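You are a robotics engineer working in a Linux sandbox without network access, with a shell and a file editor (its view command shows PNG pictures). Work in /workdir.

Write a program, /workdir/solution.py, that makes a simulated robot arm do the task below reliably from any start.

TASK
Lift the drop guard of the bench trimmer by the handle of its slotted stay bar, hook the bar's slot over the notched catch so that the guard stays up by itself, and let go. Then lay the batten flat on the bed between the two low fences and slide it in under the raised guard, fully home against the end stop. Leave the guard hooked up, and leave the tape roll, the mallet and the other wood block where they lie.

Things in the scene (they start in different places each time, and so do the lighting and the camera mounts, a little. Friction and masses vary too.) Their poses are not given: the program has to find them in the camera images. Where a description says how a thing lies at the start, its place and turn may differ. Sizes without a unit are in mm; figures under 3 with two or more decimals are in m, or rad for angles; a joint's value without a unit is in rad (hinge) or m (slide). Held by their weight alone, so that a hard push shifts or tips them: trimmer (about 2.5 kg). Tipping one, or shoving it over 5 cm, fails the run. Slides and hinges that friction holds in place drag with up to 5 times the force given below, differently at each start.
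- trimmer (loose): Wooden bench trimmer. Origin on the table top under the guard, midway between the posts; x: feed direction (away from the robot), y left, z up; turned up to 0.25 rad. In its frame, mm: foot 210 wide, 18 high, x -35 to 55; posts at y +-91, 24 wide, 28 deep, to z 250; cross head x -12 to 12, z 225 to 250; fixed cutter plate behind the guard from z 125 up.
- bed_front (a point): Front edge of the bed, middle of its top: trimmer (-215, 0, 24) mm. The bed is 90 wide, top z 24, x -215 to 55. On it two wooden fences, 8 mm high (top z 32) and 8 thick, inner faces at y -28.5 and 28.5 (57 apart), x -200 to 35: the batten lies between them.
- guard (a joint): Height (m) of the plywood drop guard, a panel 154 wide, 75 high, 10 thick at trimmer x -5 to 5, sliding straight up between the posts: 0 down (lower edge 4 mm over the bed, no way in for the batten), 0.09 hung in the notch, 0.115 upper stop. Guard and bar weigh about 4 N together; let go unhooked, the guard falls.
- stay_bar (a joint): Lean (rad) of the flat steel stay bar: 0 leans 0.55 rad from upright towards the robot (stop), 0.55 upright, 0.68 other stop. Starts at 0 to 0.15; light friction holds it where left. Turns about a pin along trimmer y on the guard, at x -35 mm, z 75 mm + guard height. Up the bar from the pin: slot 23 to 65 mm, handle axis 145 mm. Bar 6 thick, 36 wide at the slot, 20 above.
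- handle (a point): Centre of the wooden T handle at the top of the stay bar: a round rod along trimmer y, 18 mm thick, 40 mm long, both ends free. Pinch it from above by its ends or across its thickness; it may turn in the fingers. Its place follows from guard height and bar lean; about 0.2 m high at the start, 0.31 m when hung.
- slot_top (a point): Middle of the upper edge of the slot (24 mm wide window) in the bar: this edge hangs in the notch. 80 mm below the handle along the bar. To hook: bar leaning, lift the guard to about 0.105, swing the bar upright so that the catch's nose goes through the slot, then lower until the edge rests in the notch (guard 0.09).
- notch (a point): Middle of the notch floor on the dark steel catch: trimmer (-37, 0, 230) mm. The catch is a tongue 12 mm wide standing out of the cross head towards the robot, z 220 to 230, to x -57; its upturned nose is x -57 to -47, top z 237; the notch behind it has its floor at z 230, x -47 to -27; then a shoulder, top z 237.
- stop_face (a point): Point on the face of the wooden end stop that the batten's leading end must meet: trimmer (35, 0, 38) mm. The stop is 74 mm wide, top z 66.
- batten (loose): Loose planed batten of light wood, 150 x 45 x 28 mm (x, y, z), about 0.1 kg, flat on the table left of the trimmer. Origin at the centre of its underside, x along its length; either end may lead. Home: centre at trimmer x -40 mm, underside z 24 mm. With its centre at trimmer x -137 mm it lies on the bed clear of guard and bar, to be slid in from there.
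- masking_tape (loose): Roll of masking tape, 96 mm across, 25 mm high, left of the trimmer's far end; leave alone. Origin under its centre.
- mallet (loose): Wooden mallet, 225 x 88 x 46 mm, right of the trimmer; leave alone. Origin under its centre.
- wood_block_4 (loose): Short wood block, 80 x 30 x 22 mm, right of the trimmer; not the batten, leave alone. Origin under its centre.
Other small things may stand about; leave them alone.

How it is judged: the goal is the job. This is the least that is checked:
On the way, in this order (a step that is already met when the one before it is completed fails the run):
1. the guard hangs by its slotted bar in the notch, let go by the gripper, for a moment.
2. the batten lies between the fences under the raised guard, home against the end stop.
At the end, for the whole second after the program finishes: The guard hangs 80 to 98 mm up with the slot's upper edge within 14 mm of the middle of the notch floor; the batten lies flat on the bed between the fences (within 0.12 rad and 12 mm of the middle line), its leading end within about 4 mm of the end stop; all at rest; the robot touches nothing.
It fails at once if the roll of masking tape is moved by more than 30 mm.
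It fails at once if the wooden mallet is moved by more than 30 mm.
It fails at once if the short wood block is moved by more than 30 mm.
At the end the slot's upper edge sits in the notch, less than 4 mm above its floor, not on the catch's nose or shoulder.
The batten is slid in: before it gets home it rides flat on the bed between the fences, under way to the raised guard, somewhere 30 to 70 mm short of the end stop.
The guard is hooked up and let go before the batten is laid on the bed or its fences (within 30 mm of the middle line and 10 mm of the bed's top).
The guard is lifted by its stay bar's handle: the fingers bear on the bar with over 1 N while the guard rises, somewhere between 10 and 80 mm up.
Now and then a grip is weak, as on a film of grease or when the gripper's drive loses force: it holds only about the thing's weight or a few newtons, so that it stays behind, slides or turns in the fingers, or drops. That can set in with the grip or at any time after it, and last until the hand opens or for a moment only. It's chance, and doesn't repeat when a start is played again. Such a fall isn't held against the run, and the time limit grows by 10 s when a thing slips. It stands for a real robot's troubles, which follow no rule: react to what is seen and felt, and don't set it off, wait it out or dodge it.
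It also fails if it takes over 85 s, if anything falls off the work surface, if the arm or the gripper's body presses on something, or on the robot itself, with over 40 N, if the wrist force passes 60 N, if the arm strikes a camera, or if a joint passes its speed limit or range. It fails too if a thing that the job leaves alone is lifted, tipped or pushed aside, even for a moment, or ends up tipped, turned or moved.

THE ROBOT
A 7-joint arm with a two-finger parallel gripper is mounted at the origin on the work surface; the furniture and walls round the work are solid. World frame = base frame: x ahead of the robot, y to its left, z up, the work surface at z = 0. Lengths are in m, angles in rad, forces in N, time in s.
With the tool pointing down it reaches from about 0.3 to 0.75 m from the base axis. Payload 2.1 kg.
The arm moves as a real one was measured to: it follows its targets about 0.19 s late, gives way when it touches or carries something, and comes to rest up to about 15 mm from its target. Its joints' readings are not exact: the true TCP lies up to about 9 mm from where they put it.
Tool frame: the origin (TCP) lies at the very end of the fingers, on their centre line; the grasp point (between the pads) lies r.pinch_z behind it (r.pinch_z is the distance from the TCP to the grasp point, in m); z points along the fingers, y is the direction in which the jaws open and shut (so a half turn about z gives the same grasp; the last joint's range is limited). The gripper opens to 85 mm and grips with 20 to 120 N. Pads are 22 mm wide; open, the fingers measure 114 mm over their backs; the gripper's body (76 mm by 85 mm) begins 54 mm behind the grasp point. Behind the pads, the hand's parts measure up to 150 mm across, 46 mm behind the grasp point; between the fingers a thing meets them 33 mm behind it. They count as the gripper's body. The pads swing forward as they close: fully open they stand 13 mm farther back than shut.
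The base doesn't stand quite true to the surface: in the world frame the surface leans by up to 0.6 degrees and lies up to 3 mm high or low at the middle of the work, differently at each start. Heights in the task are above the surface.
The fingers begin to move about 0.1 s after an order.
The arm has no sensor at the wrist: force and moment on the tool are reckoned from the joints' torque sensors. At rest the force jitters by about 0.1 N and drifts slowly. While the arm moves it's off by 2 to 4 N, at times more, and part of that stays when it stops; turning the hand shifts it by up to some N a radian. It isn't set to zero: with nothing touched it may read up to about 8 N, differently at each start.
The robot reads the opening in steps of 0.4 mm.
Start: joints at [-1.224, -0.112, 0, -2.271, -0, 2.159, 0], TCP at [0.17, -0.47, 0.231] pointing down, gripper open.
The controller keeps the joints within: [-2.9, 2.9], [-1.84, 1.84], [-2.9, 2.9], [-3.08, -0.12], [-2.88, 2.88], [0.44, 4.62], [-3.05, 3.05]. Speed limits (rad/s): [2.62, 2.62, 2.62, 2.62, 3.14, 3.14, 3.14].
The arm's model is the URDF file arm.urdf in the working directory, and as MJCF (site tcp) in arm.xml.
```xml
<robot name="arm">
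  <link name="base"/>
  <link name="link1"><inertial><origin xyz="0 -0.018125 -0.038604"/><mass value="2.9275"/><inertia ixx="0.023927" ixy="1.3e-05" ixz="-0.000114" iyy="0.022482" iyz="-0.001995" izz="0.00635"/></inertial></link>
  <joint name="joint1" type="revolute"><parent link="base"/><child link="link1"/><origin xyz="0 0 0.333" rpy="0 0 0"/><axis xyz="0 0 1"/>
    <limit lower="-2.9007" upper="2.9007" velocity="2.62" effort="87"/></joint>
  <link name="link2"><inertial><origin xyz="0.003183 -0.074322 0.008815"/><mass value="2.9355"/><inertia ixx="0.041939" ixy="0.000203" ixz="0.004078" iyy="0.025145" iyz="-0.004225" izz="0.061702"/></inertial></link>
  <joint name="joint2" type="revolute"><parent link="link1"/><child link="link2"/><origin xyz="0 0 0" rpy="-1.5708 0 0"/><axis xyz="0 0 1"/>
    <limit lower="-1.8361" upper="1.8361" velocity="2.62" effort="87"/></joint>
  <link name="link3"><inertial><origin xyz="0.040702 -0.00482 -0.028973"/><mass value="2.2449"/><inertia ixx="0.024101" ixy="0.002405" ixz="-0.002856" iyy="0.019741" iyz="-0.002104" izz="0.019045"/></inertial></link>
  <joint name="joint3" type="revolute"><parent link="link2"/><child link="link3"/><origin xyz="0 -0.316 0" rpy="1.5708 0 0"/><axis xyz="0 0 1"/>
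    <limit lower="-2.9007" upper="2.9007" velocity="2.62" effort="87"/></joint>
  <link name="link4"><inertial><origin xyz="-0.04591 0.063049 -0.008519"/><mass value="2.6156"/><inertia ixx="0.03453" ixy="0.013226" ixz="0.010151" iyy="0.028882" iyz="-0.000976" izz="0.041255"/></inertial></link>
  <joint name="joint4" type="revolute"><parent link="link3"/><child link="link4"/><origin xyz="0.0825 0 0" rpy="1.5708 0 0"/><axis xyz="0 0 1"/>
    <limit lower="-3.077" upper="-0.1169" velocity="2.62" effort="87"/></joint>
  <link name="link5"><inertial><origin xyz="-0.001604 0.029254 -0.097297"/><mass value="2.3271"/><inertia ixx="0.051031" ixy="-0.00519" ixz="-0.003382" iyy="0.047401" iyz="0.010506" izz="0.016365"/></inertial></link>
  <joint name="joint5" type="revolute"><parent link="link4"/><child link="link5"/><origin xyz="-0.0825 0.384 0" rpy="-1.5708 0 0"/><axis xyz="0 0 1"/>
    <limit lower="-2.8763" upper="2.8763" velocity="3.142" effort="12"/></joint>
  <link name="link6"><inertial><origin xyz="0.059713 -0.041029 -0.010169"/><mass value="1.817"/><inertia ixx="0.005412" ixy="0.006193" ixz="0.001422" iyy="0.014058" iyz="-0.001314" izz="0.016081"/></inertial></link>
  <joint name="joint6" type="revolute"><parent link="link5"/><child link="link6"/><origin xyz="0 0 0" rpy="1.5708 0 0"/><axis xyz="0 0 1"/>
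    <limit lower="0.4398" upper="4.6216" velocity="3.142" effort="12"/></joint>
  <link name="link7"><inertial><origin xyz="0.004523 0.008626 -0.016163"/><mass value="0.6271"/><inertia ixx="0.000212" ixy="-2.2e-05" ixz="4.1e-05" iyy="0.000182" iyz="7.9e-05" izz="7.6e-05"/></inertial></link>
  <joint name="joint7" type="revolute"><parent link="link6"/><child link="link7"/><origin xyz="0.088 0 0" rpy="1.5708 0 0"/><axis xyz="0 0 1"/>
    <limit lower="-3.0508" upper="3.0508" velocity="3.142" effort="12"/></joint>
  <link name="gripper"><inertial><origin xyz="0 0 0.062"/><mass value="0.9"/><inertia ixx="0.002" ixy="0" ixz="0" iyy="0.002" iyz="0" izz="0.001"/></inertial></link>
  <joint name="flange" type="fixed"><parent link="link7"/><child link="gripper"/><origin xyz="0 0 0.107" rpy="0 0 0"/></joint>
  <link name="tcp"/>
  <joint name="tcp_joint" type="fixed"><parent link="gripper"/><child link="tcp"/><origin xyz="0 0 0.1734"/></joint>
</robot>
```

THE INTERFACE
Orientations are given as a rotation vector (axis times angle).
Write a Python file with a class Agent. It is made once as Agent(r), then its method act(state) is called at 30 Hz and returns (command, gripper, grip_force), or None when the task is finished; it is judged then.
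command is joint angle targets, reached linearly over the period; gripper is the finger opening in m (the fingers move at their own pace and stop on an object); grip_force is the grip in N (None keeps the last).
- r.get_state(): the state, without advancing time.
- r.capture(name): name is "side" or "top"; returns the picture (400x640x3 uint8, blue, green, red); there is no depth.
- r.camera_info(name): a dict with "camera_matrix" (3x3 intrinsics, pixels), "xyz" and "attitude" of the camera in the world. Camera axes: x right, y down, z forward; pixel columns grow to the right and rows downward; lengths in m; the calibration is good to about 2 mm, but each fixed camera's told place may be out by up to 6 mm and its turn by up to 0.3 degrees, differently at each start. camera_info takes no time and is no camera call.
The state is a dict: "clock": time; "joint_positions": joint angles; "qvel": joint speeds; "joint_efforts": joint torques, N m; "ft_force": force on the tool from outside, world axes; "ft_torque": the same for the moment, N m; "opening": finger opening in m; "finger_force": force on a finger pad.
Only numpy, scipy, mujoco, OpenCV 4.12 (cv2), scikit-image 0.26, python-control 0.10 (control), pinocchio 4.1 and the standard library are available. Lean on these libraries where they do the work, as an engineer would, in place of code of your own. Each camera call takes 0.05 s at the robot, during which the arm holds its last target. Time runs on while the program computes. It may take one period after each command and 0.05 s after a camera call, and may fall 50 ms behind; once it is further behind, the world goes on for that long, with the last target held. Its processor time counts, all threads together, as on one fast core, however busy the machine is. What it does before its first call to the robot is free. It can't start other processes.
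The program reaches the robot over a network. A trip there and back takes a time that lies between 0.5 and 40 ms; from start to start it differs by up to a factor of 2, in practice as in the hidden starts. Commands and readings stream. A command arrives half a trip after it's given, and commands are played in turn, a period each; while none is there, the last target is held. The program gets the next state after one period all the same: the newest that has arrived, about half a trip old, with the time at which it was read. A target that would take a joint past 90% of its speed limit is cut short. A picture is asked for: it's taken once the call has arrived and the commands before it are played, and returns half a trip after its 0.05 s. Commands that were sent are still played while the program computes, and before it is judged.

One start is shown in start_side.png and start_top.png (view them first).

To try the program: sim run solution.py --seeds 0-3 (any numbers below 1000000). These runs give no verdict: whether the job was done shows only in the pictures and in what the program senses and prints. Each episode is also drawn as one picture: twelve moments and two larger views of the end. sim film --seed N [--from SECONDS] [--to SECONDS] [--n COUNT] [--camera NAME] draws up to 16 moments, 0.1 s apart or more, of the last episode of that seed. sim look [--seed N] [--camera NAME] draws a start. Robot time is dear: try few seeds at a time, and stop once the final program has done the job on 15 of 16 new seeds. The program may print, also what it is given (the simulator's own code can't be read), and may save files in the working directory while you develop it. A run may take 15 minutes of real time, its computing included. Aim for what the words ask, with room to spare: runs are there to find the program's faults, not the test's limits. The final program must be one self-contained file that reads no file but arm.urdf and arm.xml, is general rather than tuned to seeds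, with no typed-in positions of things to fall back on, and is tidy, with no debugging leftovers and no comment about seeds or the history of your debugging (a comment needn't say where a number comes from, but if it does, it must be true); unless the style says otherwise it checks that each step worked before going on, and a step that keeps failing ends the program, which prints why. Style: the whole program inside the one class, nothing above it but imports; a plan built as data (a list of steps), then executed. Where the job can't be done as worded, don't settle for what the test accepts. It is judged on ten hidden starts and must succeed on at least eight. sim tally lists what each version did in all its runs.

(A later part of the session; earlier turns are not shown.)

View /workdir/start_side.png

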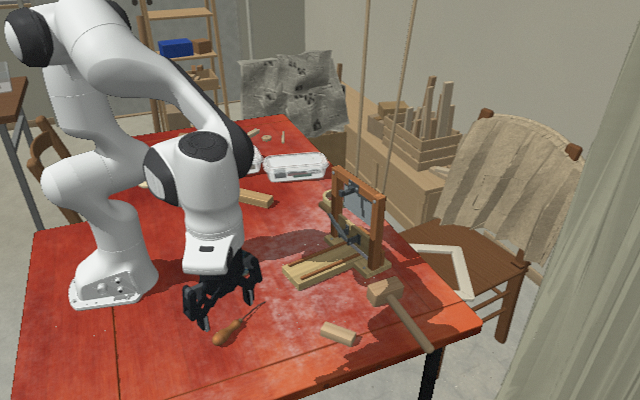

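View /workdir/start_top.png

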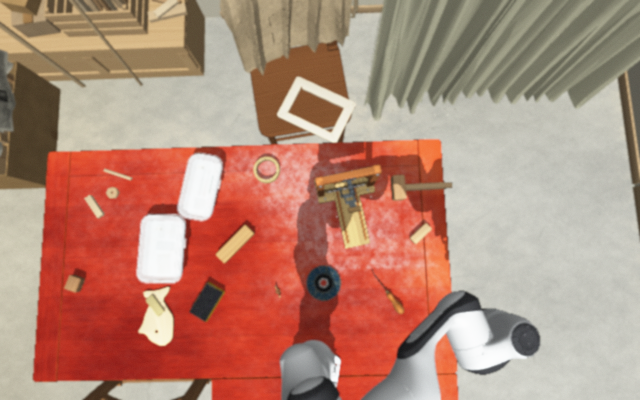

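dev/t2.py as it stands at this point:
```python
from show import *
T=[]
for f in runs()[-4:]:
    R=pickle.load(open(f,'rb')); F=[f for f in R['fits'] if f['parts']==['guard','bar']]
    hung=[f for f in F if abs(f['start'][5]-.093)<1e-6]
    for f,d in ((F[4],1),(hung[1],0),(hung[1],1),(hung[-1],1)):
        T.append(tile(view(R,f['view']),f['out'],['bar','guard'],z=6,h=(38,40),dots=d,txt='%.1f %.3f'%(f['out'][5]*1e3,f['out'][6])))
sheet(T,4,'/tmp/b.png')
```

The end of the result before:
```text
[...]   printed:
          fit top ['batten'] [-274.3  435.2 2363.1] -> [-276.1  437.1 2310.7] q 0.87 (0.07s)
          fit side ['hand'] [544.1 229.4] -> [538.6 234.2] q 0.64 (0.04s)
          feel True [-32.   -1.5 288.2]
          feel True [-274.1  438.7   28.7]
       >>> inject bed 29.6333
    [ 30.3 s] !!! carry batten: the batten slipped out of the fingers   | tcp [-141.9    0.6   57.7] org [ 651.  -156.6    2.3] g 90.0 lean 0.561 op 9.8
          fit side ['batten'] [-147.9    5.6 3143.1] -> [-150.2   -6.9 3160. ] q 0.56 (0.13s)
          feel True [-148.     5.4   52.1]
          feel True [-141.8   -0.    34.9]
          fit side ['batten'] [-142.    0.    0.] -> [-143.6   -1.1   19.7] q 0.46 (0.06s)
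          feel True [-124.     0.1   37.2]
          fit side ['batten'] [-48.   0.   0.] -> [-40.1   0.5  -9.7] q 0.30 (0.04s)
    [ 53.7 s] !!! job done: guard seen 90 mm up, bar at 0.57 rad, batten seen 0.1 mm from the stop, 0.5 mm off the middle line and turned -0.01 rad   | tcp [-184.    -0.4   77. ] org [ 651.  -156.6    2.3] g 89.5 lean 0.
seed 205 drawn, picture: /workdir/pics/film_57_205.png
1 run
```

```bash
cd /workdir; md5sum solution.py; rm -f dev/final3.txt; for r in 300-303 304-307; do sim run solution.py --seeds $r | grep -v ": done$\|printed:\|drawn" | sed 's/(forces.*limit)//' | tee -a dev/final3.txt; grep -q "giving up\|Error" dev/final3.txt && break; done
```

```text
423e350a45ebcdd88a4d2b19b8962afb  solution.py
seed 300: ran (53.83 s, 1.26 s of it while the program computed)
  peaks : {'wrist_N': 10.15, 'joint_speed': 0.47}
    [ 26.7 s] touch batten: it lay on edge or left no room for the fingers, and was dragged aside
    [ 52.3 s] job done: guard seen 90 mm up, bar at 0.55 rad, batten seen -0.8 mm from the stop, -0.6 mm off the middle line and turned -0.02 rad
seed 301: ran (42.15 s, 1.18 s of it while the program computed)
  peaks : {'wrist_N': 11.92, 'joint_speed': 0.32}
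    [ 40.6 s] job done: guard seen 90 mm up, bar at 0.57 rad, batten seen 0.8 mm from the stop, 0.3 mm off the middle line and turned 0.02 rad
seed 302: ran (41.19 s, 1.37 s of it while the program computed)
  peaks : {'wrist_N': 11.26, 'joint_speed': 0.39}
    [ 39.6 s] job done: guard seen 90 mm up, bar at 0.56 rad, batten seen 0.5 mm from the stop, -0.4 mm off the middle line and turned 0.00 rad
seed 303: ran (41.24 s, 1.32 s of it while the program computed)
  peaks : {'wrist_N': 11.38, 'joint_speed': 0.34}
    [ 39.6 s] job done: guard seen 91 mm up, bar at 0.56 rad, batten seen 0.9 mm from the stop, 2.6 mm off the middle line and turned 0.07 rad
4 run
seed 304: ran (41.63 s, 1.43 s of it while the program computed)
  peaks : {'wrist_N': 11.97, 'joint_speed': 0.38}
    [ 40.1 s] job done: guard seen 91 mm up, bar at 0.55 rad, batten seen 3.5 mm from the stop, -1.9 mm off the middle line and turned 0.00 rad
seed 305: ran (42.88 s, 1.57 s of it while the program computed)
  peaks : {'wrist_N': 11.48, 'joint_speed': 0.45}
    [ 41.3 s] job done: guard seen 91 mm up, bar at 0.56 rad, batten seen 1.6 mm from the stop, -3.2 mm off the middle line and turned -0.01 rad
seed 306: ran (42.26 s, 1.56 s of it while the program computed)
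  peaks : {'wrist_N': 10.48, 'joint_speed': 0.35}
    [ 40.7 s] job done: guard seen 90 mm up, bar at 0.58 rad, batten seen 1.7 mm from the stop, -3.0 mm off the middle line and turned 0.01 rad
seed 307: ran (42.7 s, 1.34 s of it while the program computed)
  peaks : {'wrist_N': 10.25, 'joint_speed': 0.57}
    [ 41.1 s] job done: guard seen 90 mm up, bar at 0.57 rad, batten seen 1.1 mm from the stop, -1.5 mm off the middle line and turned -0.00 rad
4 run
```

```bash
cd /workdir; for r in 308-311 312-315; do sim run solution.py --seeds $r | grep -v ": done$\|printed:\|drawn" | sed 's/(forces.*limit)//' | tee -a dev/final3.txt; done; python - <<'E'
import cv2,glob,numpy as np
T=[]
for s in range(300,316):
    im=cv2.imread(sorted(glob.glob(f'pics/film_*_{s}.png'))[-1]); c=im[835:1075,830:1080]
    c=cv2.resize(c,None,fx=2,fy=2,interpolation=cv2.INTER_CUBIC); cv2.putText(c,str(s),(5,20),0,.7,(0,255,0),2); T.append(c)
cv2.imwrite('/tmp/b.png',np.vstack([np.hstack(T[i:i+4]) for i in range(0,16,4)]))
E
```

View /tmp/b.png

```text
seed 308: ran (42.54 s, 1.13 s of it while the program computed)
  peaks : {'wrist_N': 6.37, 'joint_speed': 0.36}
    [ 41.0 s] job done: guard seen 90 mm up, bar at 0.57 rad, batten seen 0.5 mm from the stop, -2.2 mm off the middle line and turned -0.01 rad
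seed 309: ran (41.94 s, 1.21 s of it while the program computed)
  peaks : {'wrist_N': 10.33, 'joint_speed': 0.35}
    [ 40.3 s] job done: guard seen 90 mm up, bar at 0.57 rad, batten seen -0.6 mm from the stop, -1.8 mm off the middle line and turned 0.01 rad
seed 310: ran (41.33 s, 1.29 s of it while the program computed)
  peaks : {'wrist_N': 11.63, 'joint_speed': 0.39}
    [ 39.7 s] job done: guard seen 90 mm up, bar at 0.54 rad, batten seen 0.8 mm from the stop, 0.3 mm off the middle line and turned -0.00 rad
seed 311: ran (44.61 s, 1.27 s of it while the program computed)
  peaks : {'wrist_N': 11.49, 'joint_speed': 0.37}
    [ 43.0 s] job done: guard seen 90 mm up, bar at 0.54 rad, batten seen 1.0 mm from the stop, -0.9 mm off the middle line and turned 0.00 rad
4 run
seed 312: ran (42.64 s, 1.01 s of it while the program computed)
  peaks : {'wrist_N': 10.7, 'joint_speed': 0.54}
    [ 41.1 s] job done: guard seen 92 mm up, bar at 0.56 rad, batten seen -0.3 mm from the stop, 1.4 mm off the middle line and turned 0.05 rad
seed 313: ran (41.31 s, 1.28 s of it while the program computed)
  peaks : {'wrist_N': 10.55, 'joint_speed': 0.38}
    [ 39.8 s] job done: guard seen 90 mm up, bar at 0.56 rad, batten seen 1.0 mm from the stop, 0.4 mm off the middle line and turned 0.02 rad
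seed 314: ran (41.75 s, 1.23 s of it while the program computed)
  peaks : {'wrist_N': 11.58, 'joint_speed': 0.33}
    [ 40.2 s] job done: guard seen 90 mm up, bar at 0.56 rad, batten seen 0.3 mm from the stop, -1.0 mm off the middle line and turned -0.01 rad
seed 315: ran (41.97 s, 1.27 s of it while the program computed)
  peaks : {'wrist_N': 10.94, 'joint_speed': 0.37}
    [ 40.5 s] job done: guard seen 90 mm up, bar at 0.57 rad, batten seen -0.1 mm from the stop, -1.0 mm off the middle line and turned 0.00 rad
4 run
```

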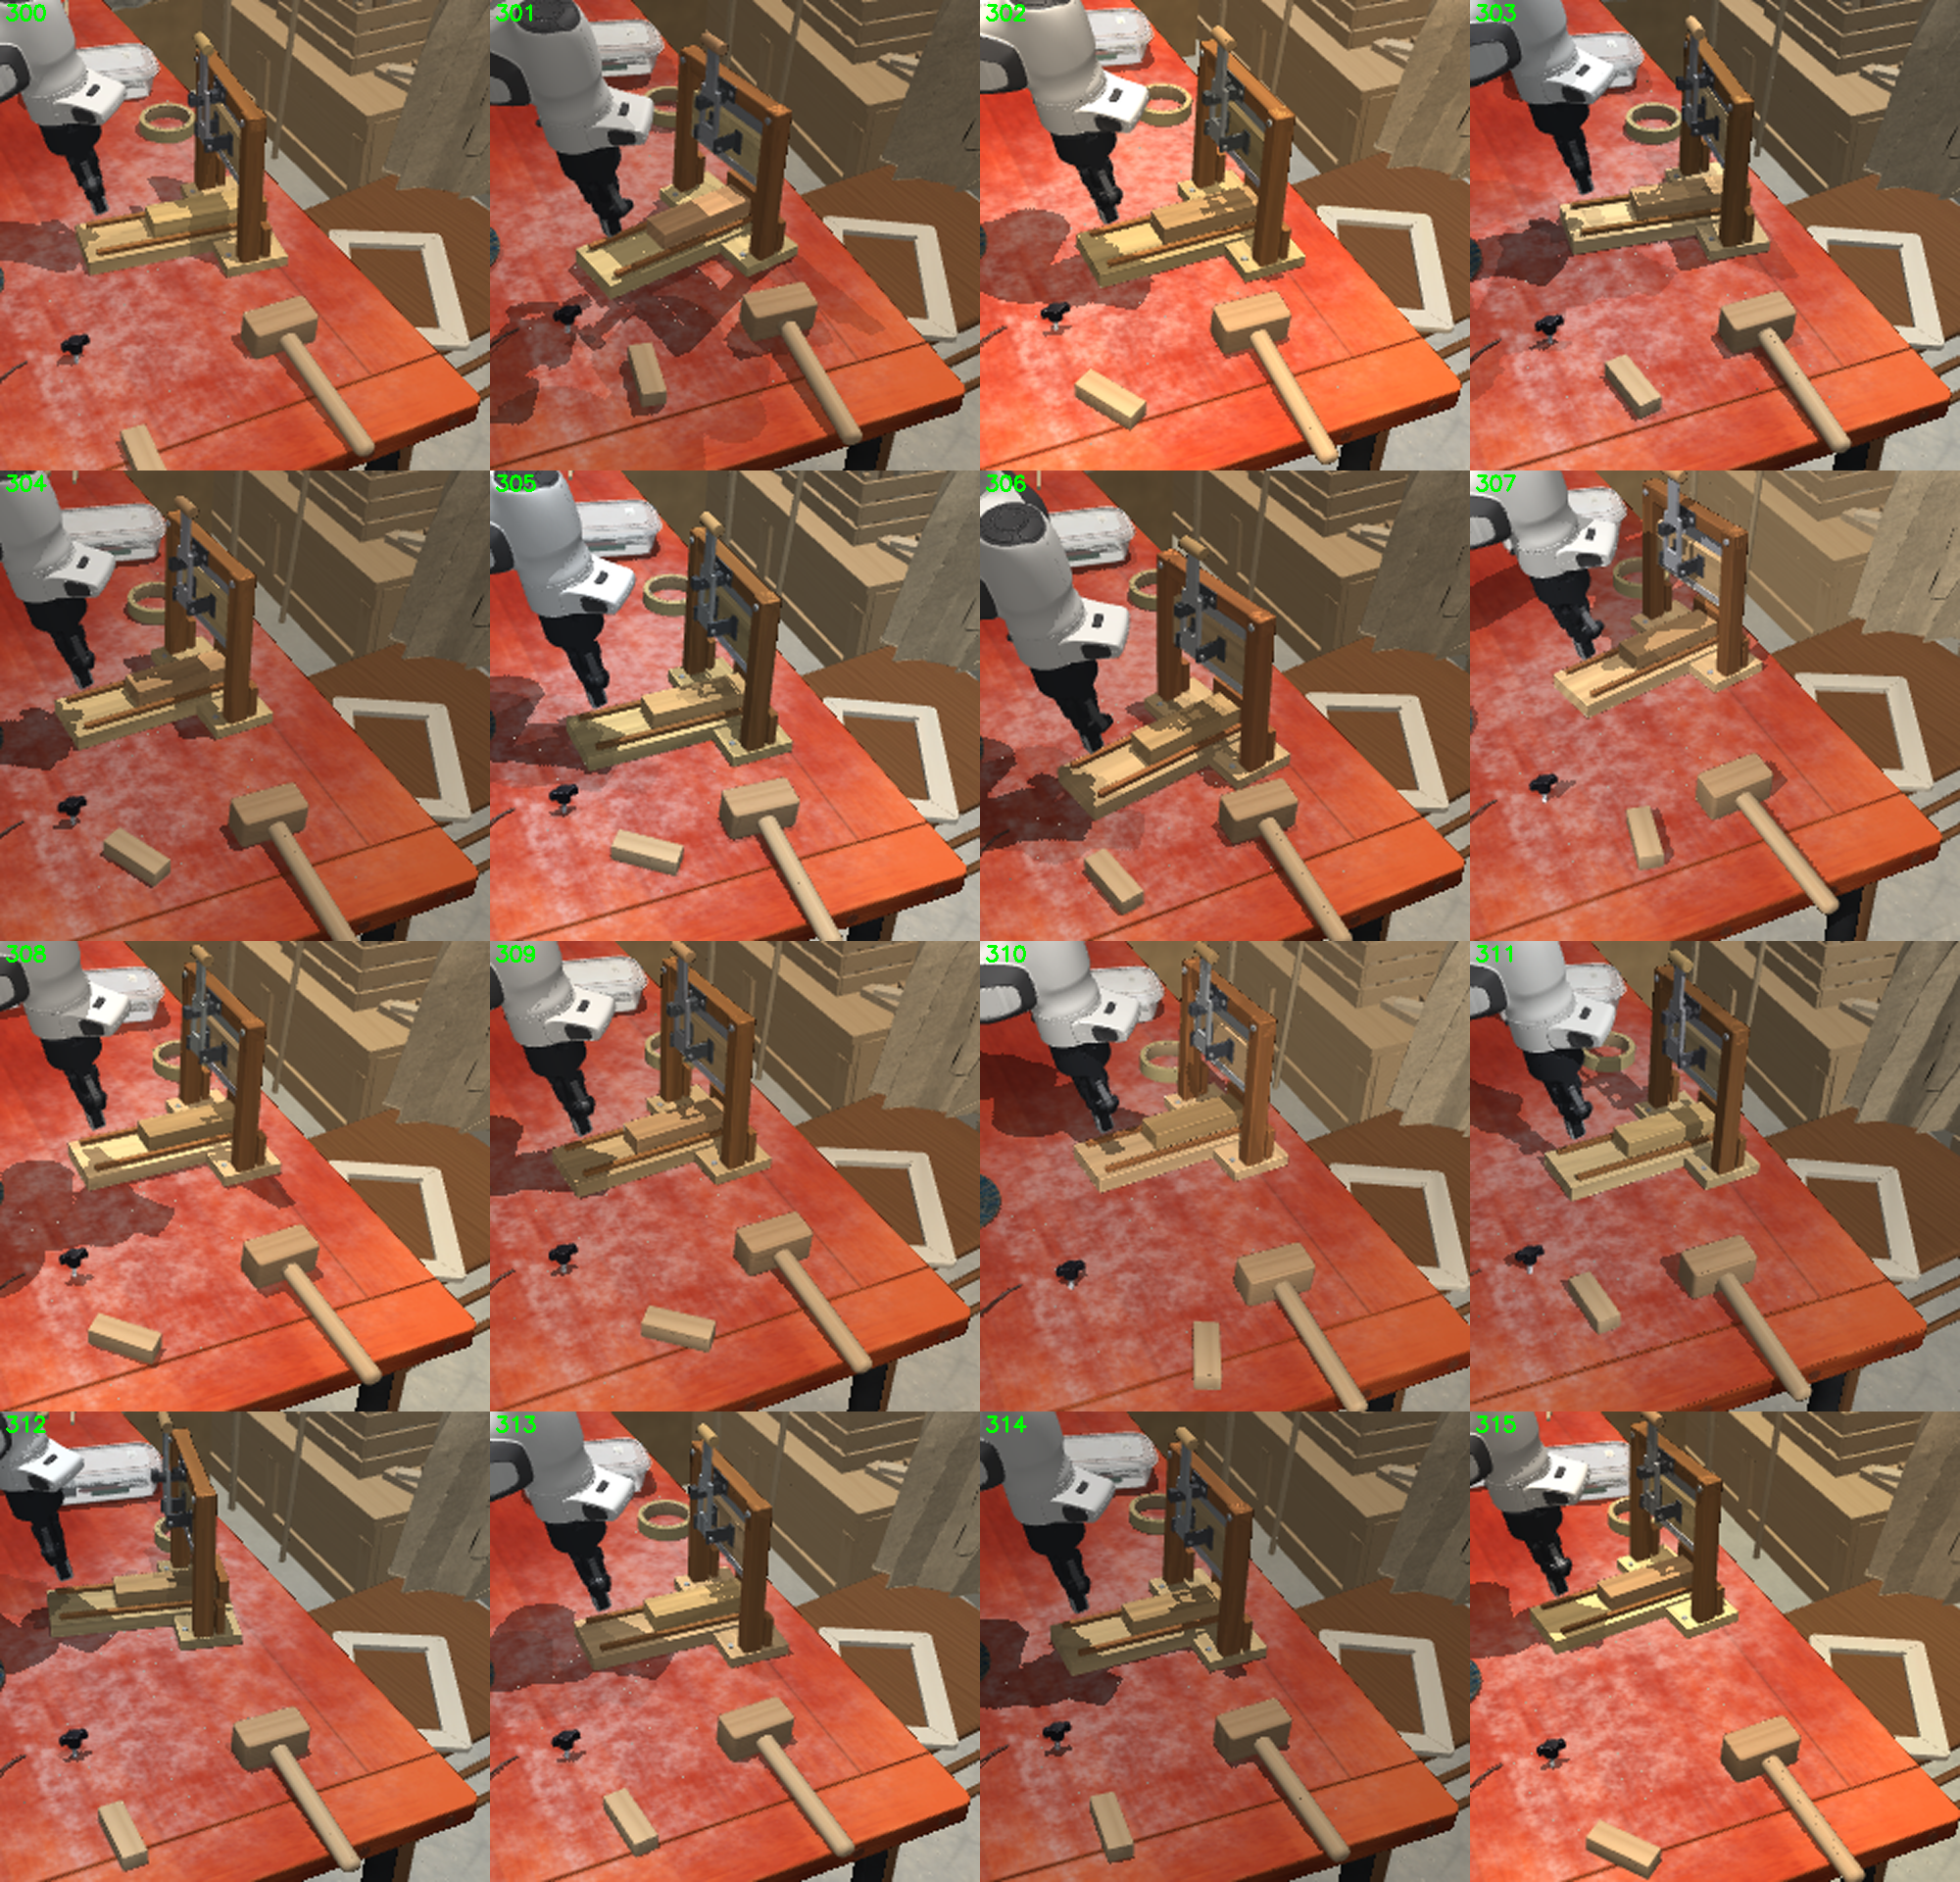

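```bash
cd /workdir; python - <<'E'
import cv2,glob,numpy as np
T=[]
for s in range(300,316):
    im=cv2.imread(sorted(glob.glob(f'pics/film_*_{s}.png'))[-1]); a,b=im[0:225,0:300],im[450:675,900:1200]
    d=np.clip(cv2.absdiff(a,b).max(2)*4.,0,255).astype(np.uint8); o=(a*.45).astype(np.uint8); o[...,1]=np.maximum(o[...,1],d)
    T.append(cv2.resize(o[70:215,70:230],None,fx=3,fy=3,interpolation=cv2.INTER_NEAREST))
cv2.imwrite('/tmp/b.png',np.vstack([np.hstack(T[i:i+4]) for i in range(0,16,4)]))
E
sim tally solution.py | tail -20; md5sum solution.py; grep -n -i "seed\|debug\|open(" solution.py; head -12 solution.py
```

View /tmp/b.png

```text
versions 1-12: 36 runs
version 13, dev/logged.py: 1 runs, on seeds 4; peak wrist force 7 N, highest fall 0 mm, largest shift of a thing to be left alone 0 mm
version 14, solution.py: 4 runs, on seeds 100-103; peak wrist force 10 N, highest fall 0 mm, largest shift of a thing to be left alone 0 mm
version 15, dev/logged.py: 1 runs, on seeds 102; peak wrist force 0 N, highest fall 0 mm, largest shift of a thing to be left alone 0 mm
version 16, dev/logged.py: 1 runs, on seeds 102; peak wrist force 6 N, highest fall 0 mm, largest shift of a thing to be left alone 0 mm
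version 17, solution.py: 8 runs, on seeds 200-207; peak wrist force 14 N, highest fall 0 mm, largest shift of a thing to be left alone 0 mm
version 18, dev/logged.py: 1 runs, on seeds 205; peak wrist force 13 N, highest fall 0 mm, largest shift of a thing to be left alone 0 mm
version 19, dev/logged.py: 1 runs, on seeds 205; peak wrist force 10 N, highest fall 0 mm, largest shift of a thing to be left alone 0 mm
version 20, dev/fault_13.py: 1 runs, on seeds 13; peak wrist force 12 N, highest fall 0 mm, largest shift of a thing to be left alone 0 mm
version 21, dev/fault_205.py: 1 runs, on seeds 205; peak wrist force 11 N, highest fall 12 mm, largest shift of a thing to be left alone 0 mm
version 22, dev/fault_13.py: 1 runs, on seeds 13; peak wrist force 12 N, highest fall 2 mm, largest shift of a thing to be left alone 0 mm
version 23, dev/fault_205.py: 1 runs, on seeds 205; peak wrist force 11 N, highest fall 18 mm, largest shift of a thing to be left alone 0 mm
version 24, solution.py as it stands: 16 runs, on seeds 300-315; peak wrist force 12 N, highest fall 0 mm, largest shift of a thing to be left alone 0 mm
423e350a45ebcdd88a4d2b19b8962afb  solution.py
import collections
import itertools

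import cv2
import mujoco
import numpy as np
from scipy import interpolate, ndimage, optimize
from scipy.spatial.transform import Rotation


class Agent:
    """Hooks up the trimmer's drop guard, then lays the batten on the bed and slides it home.
```

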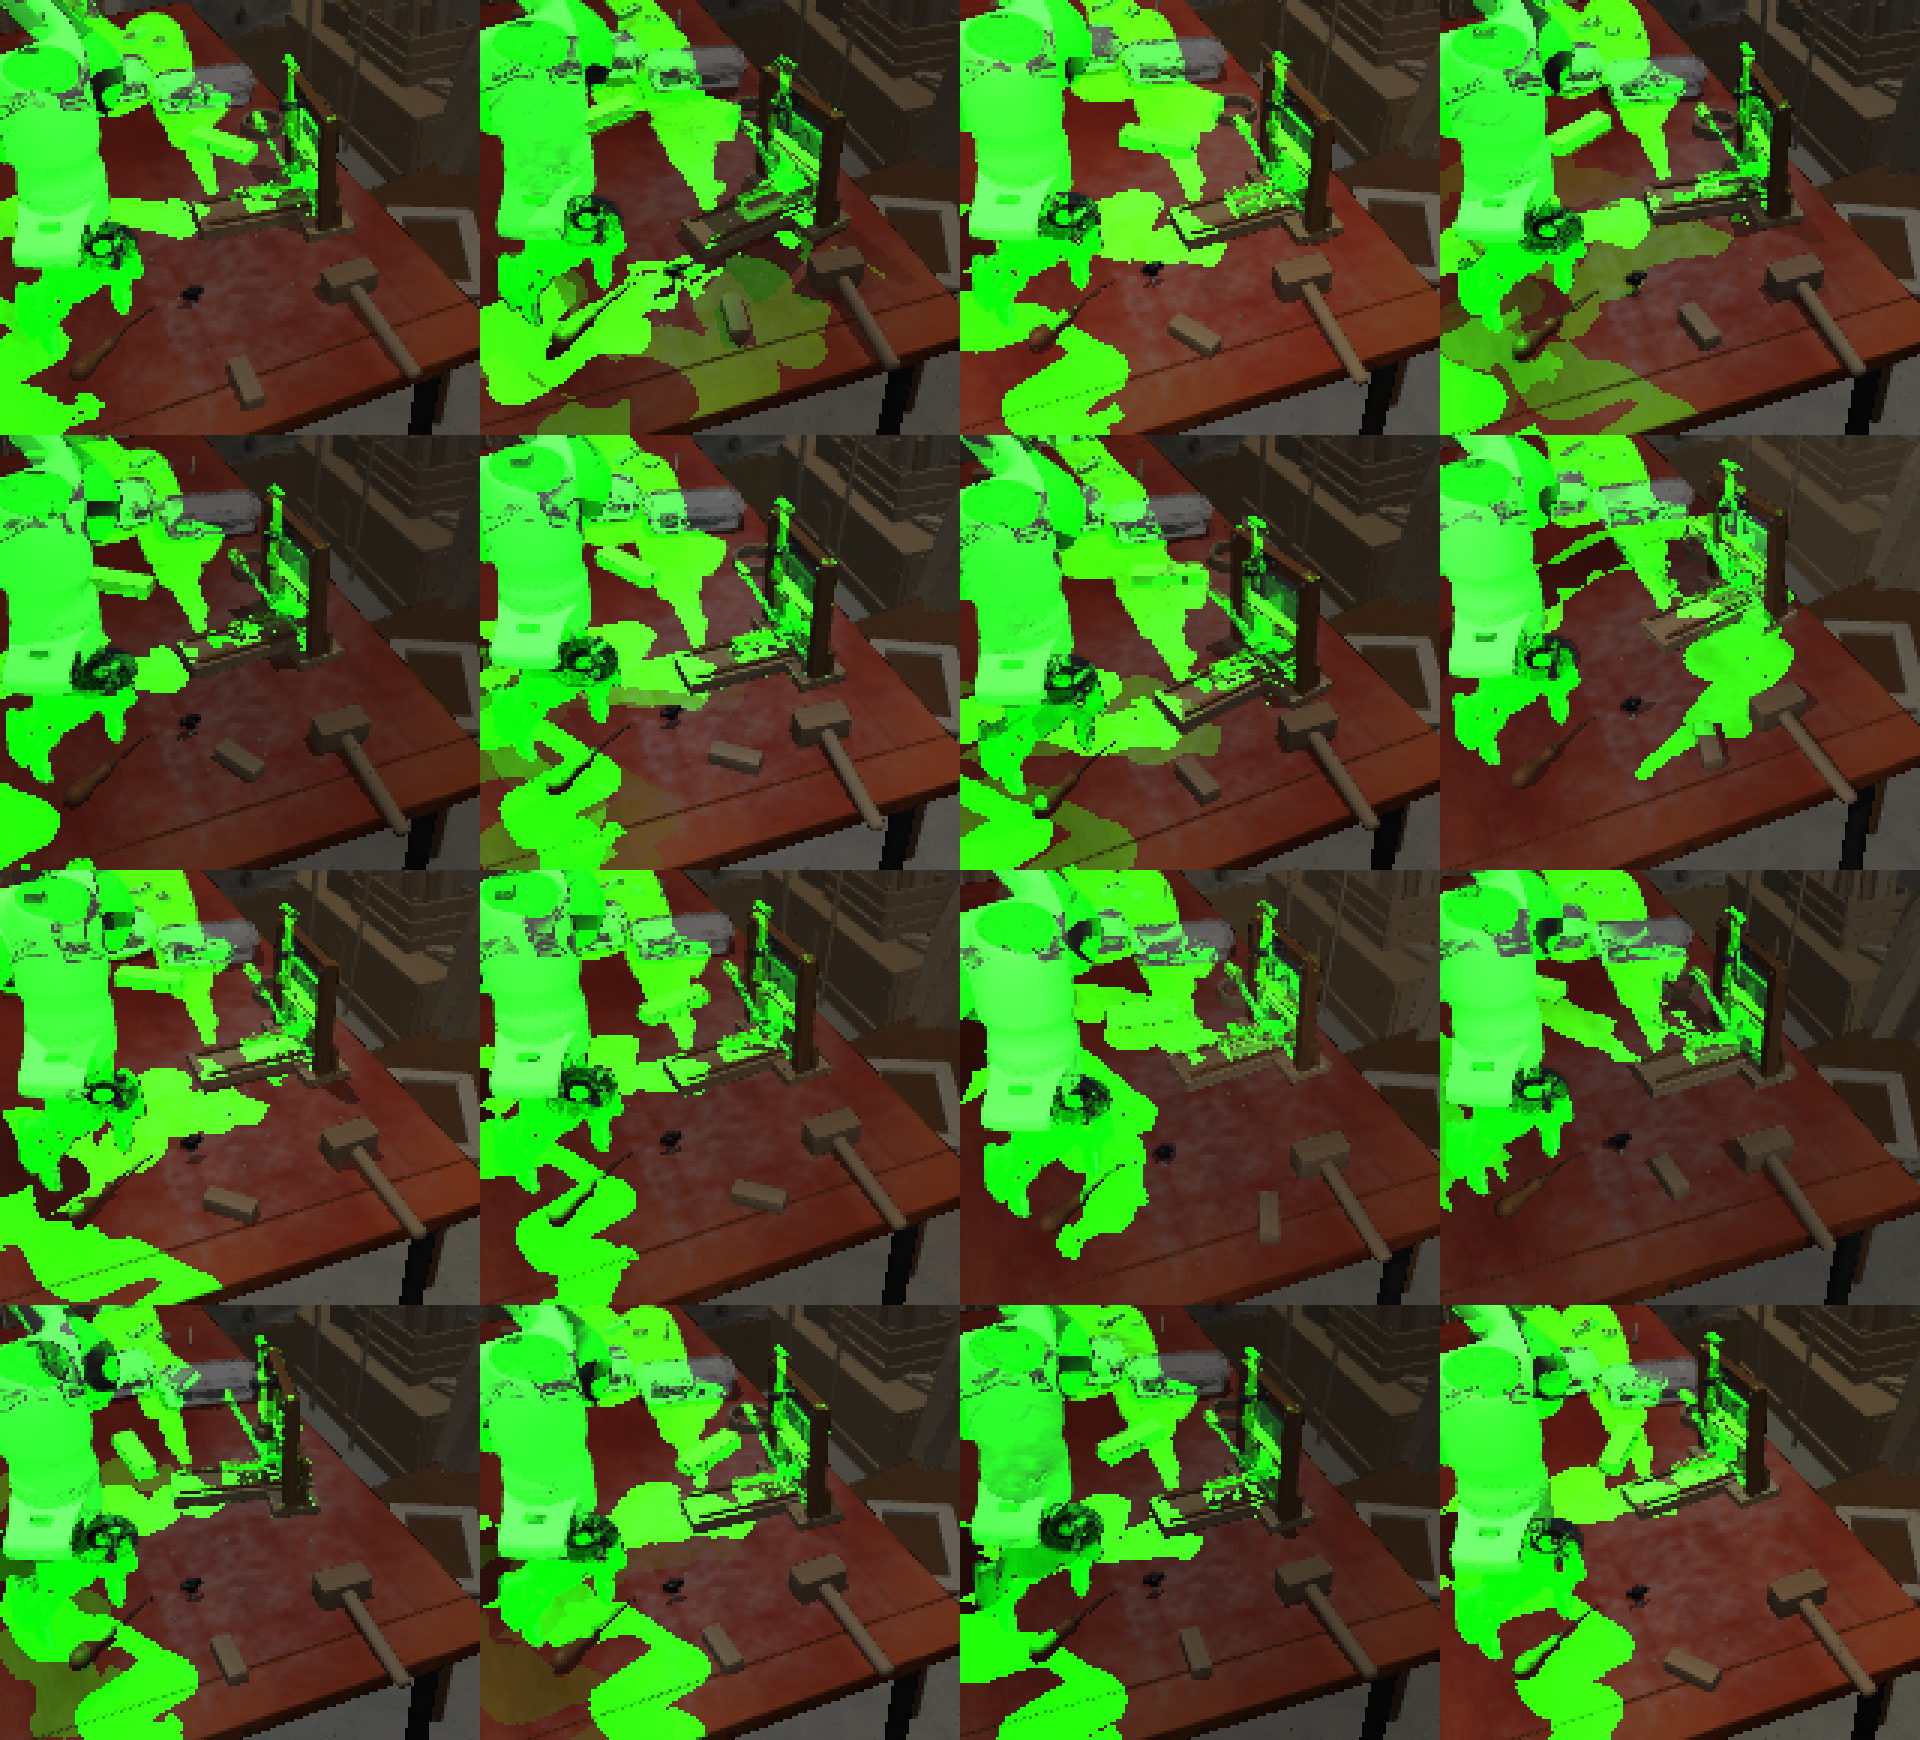

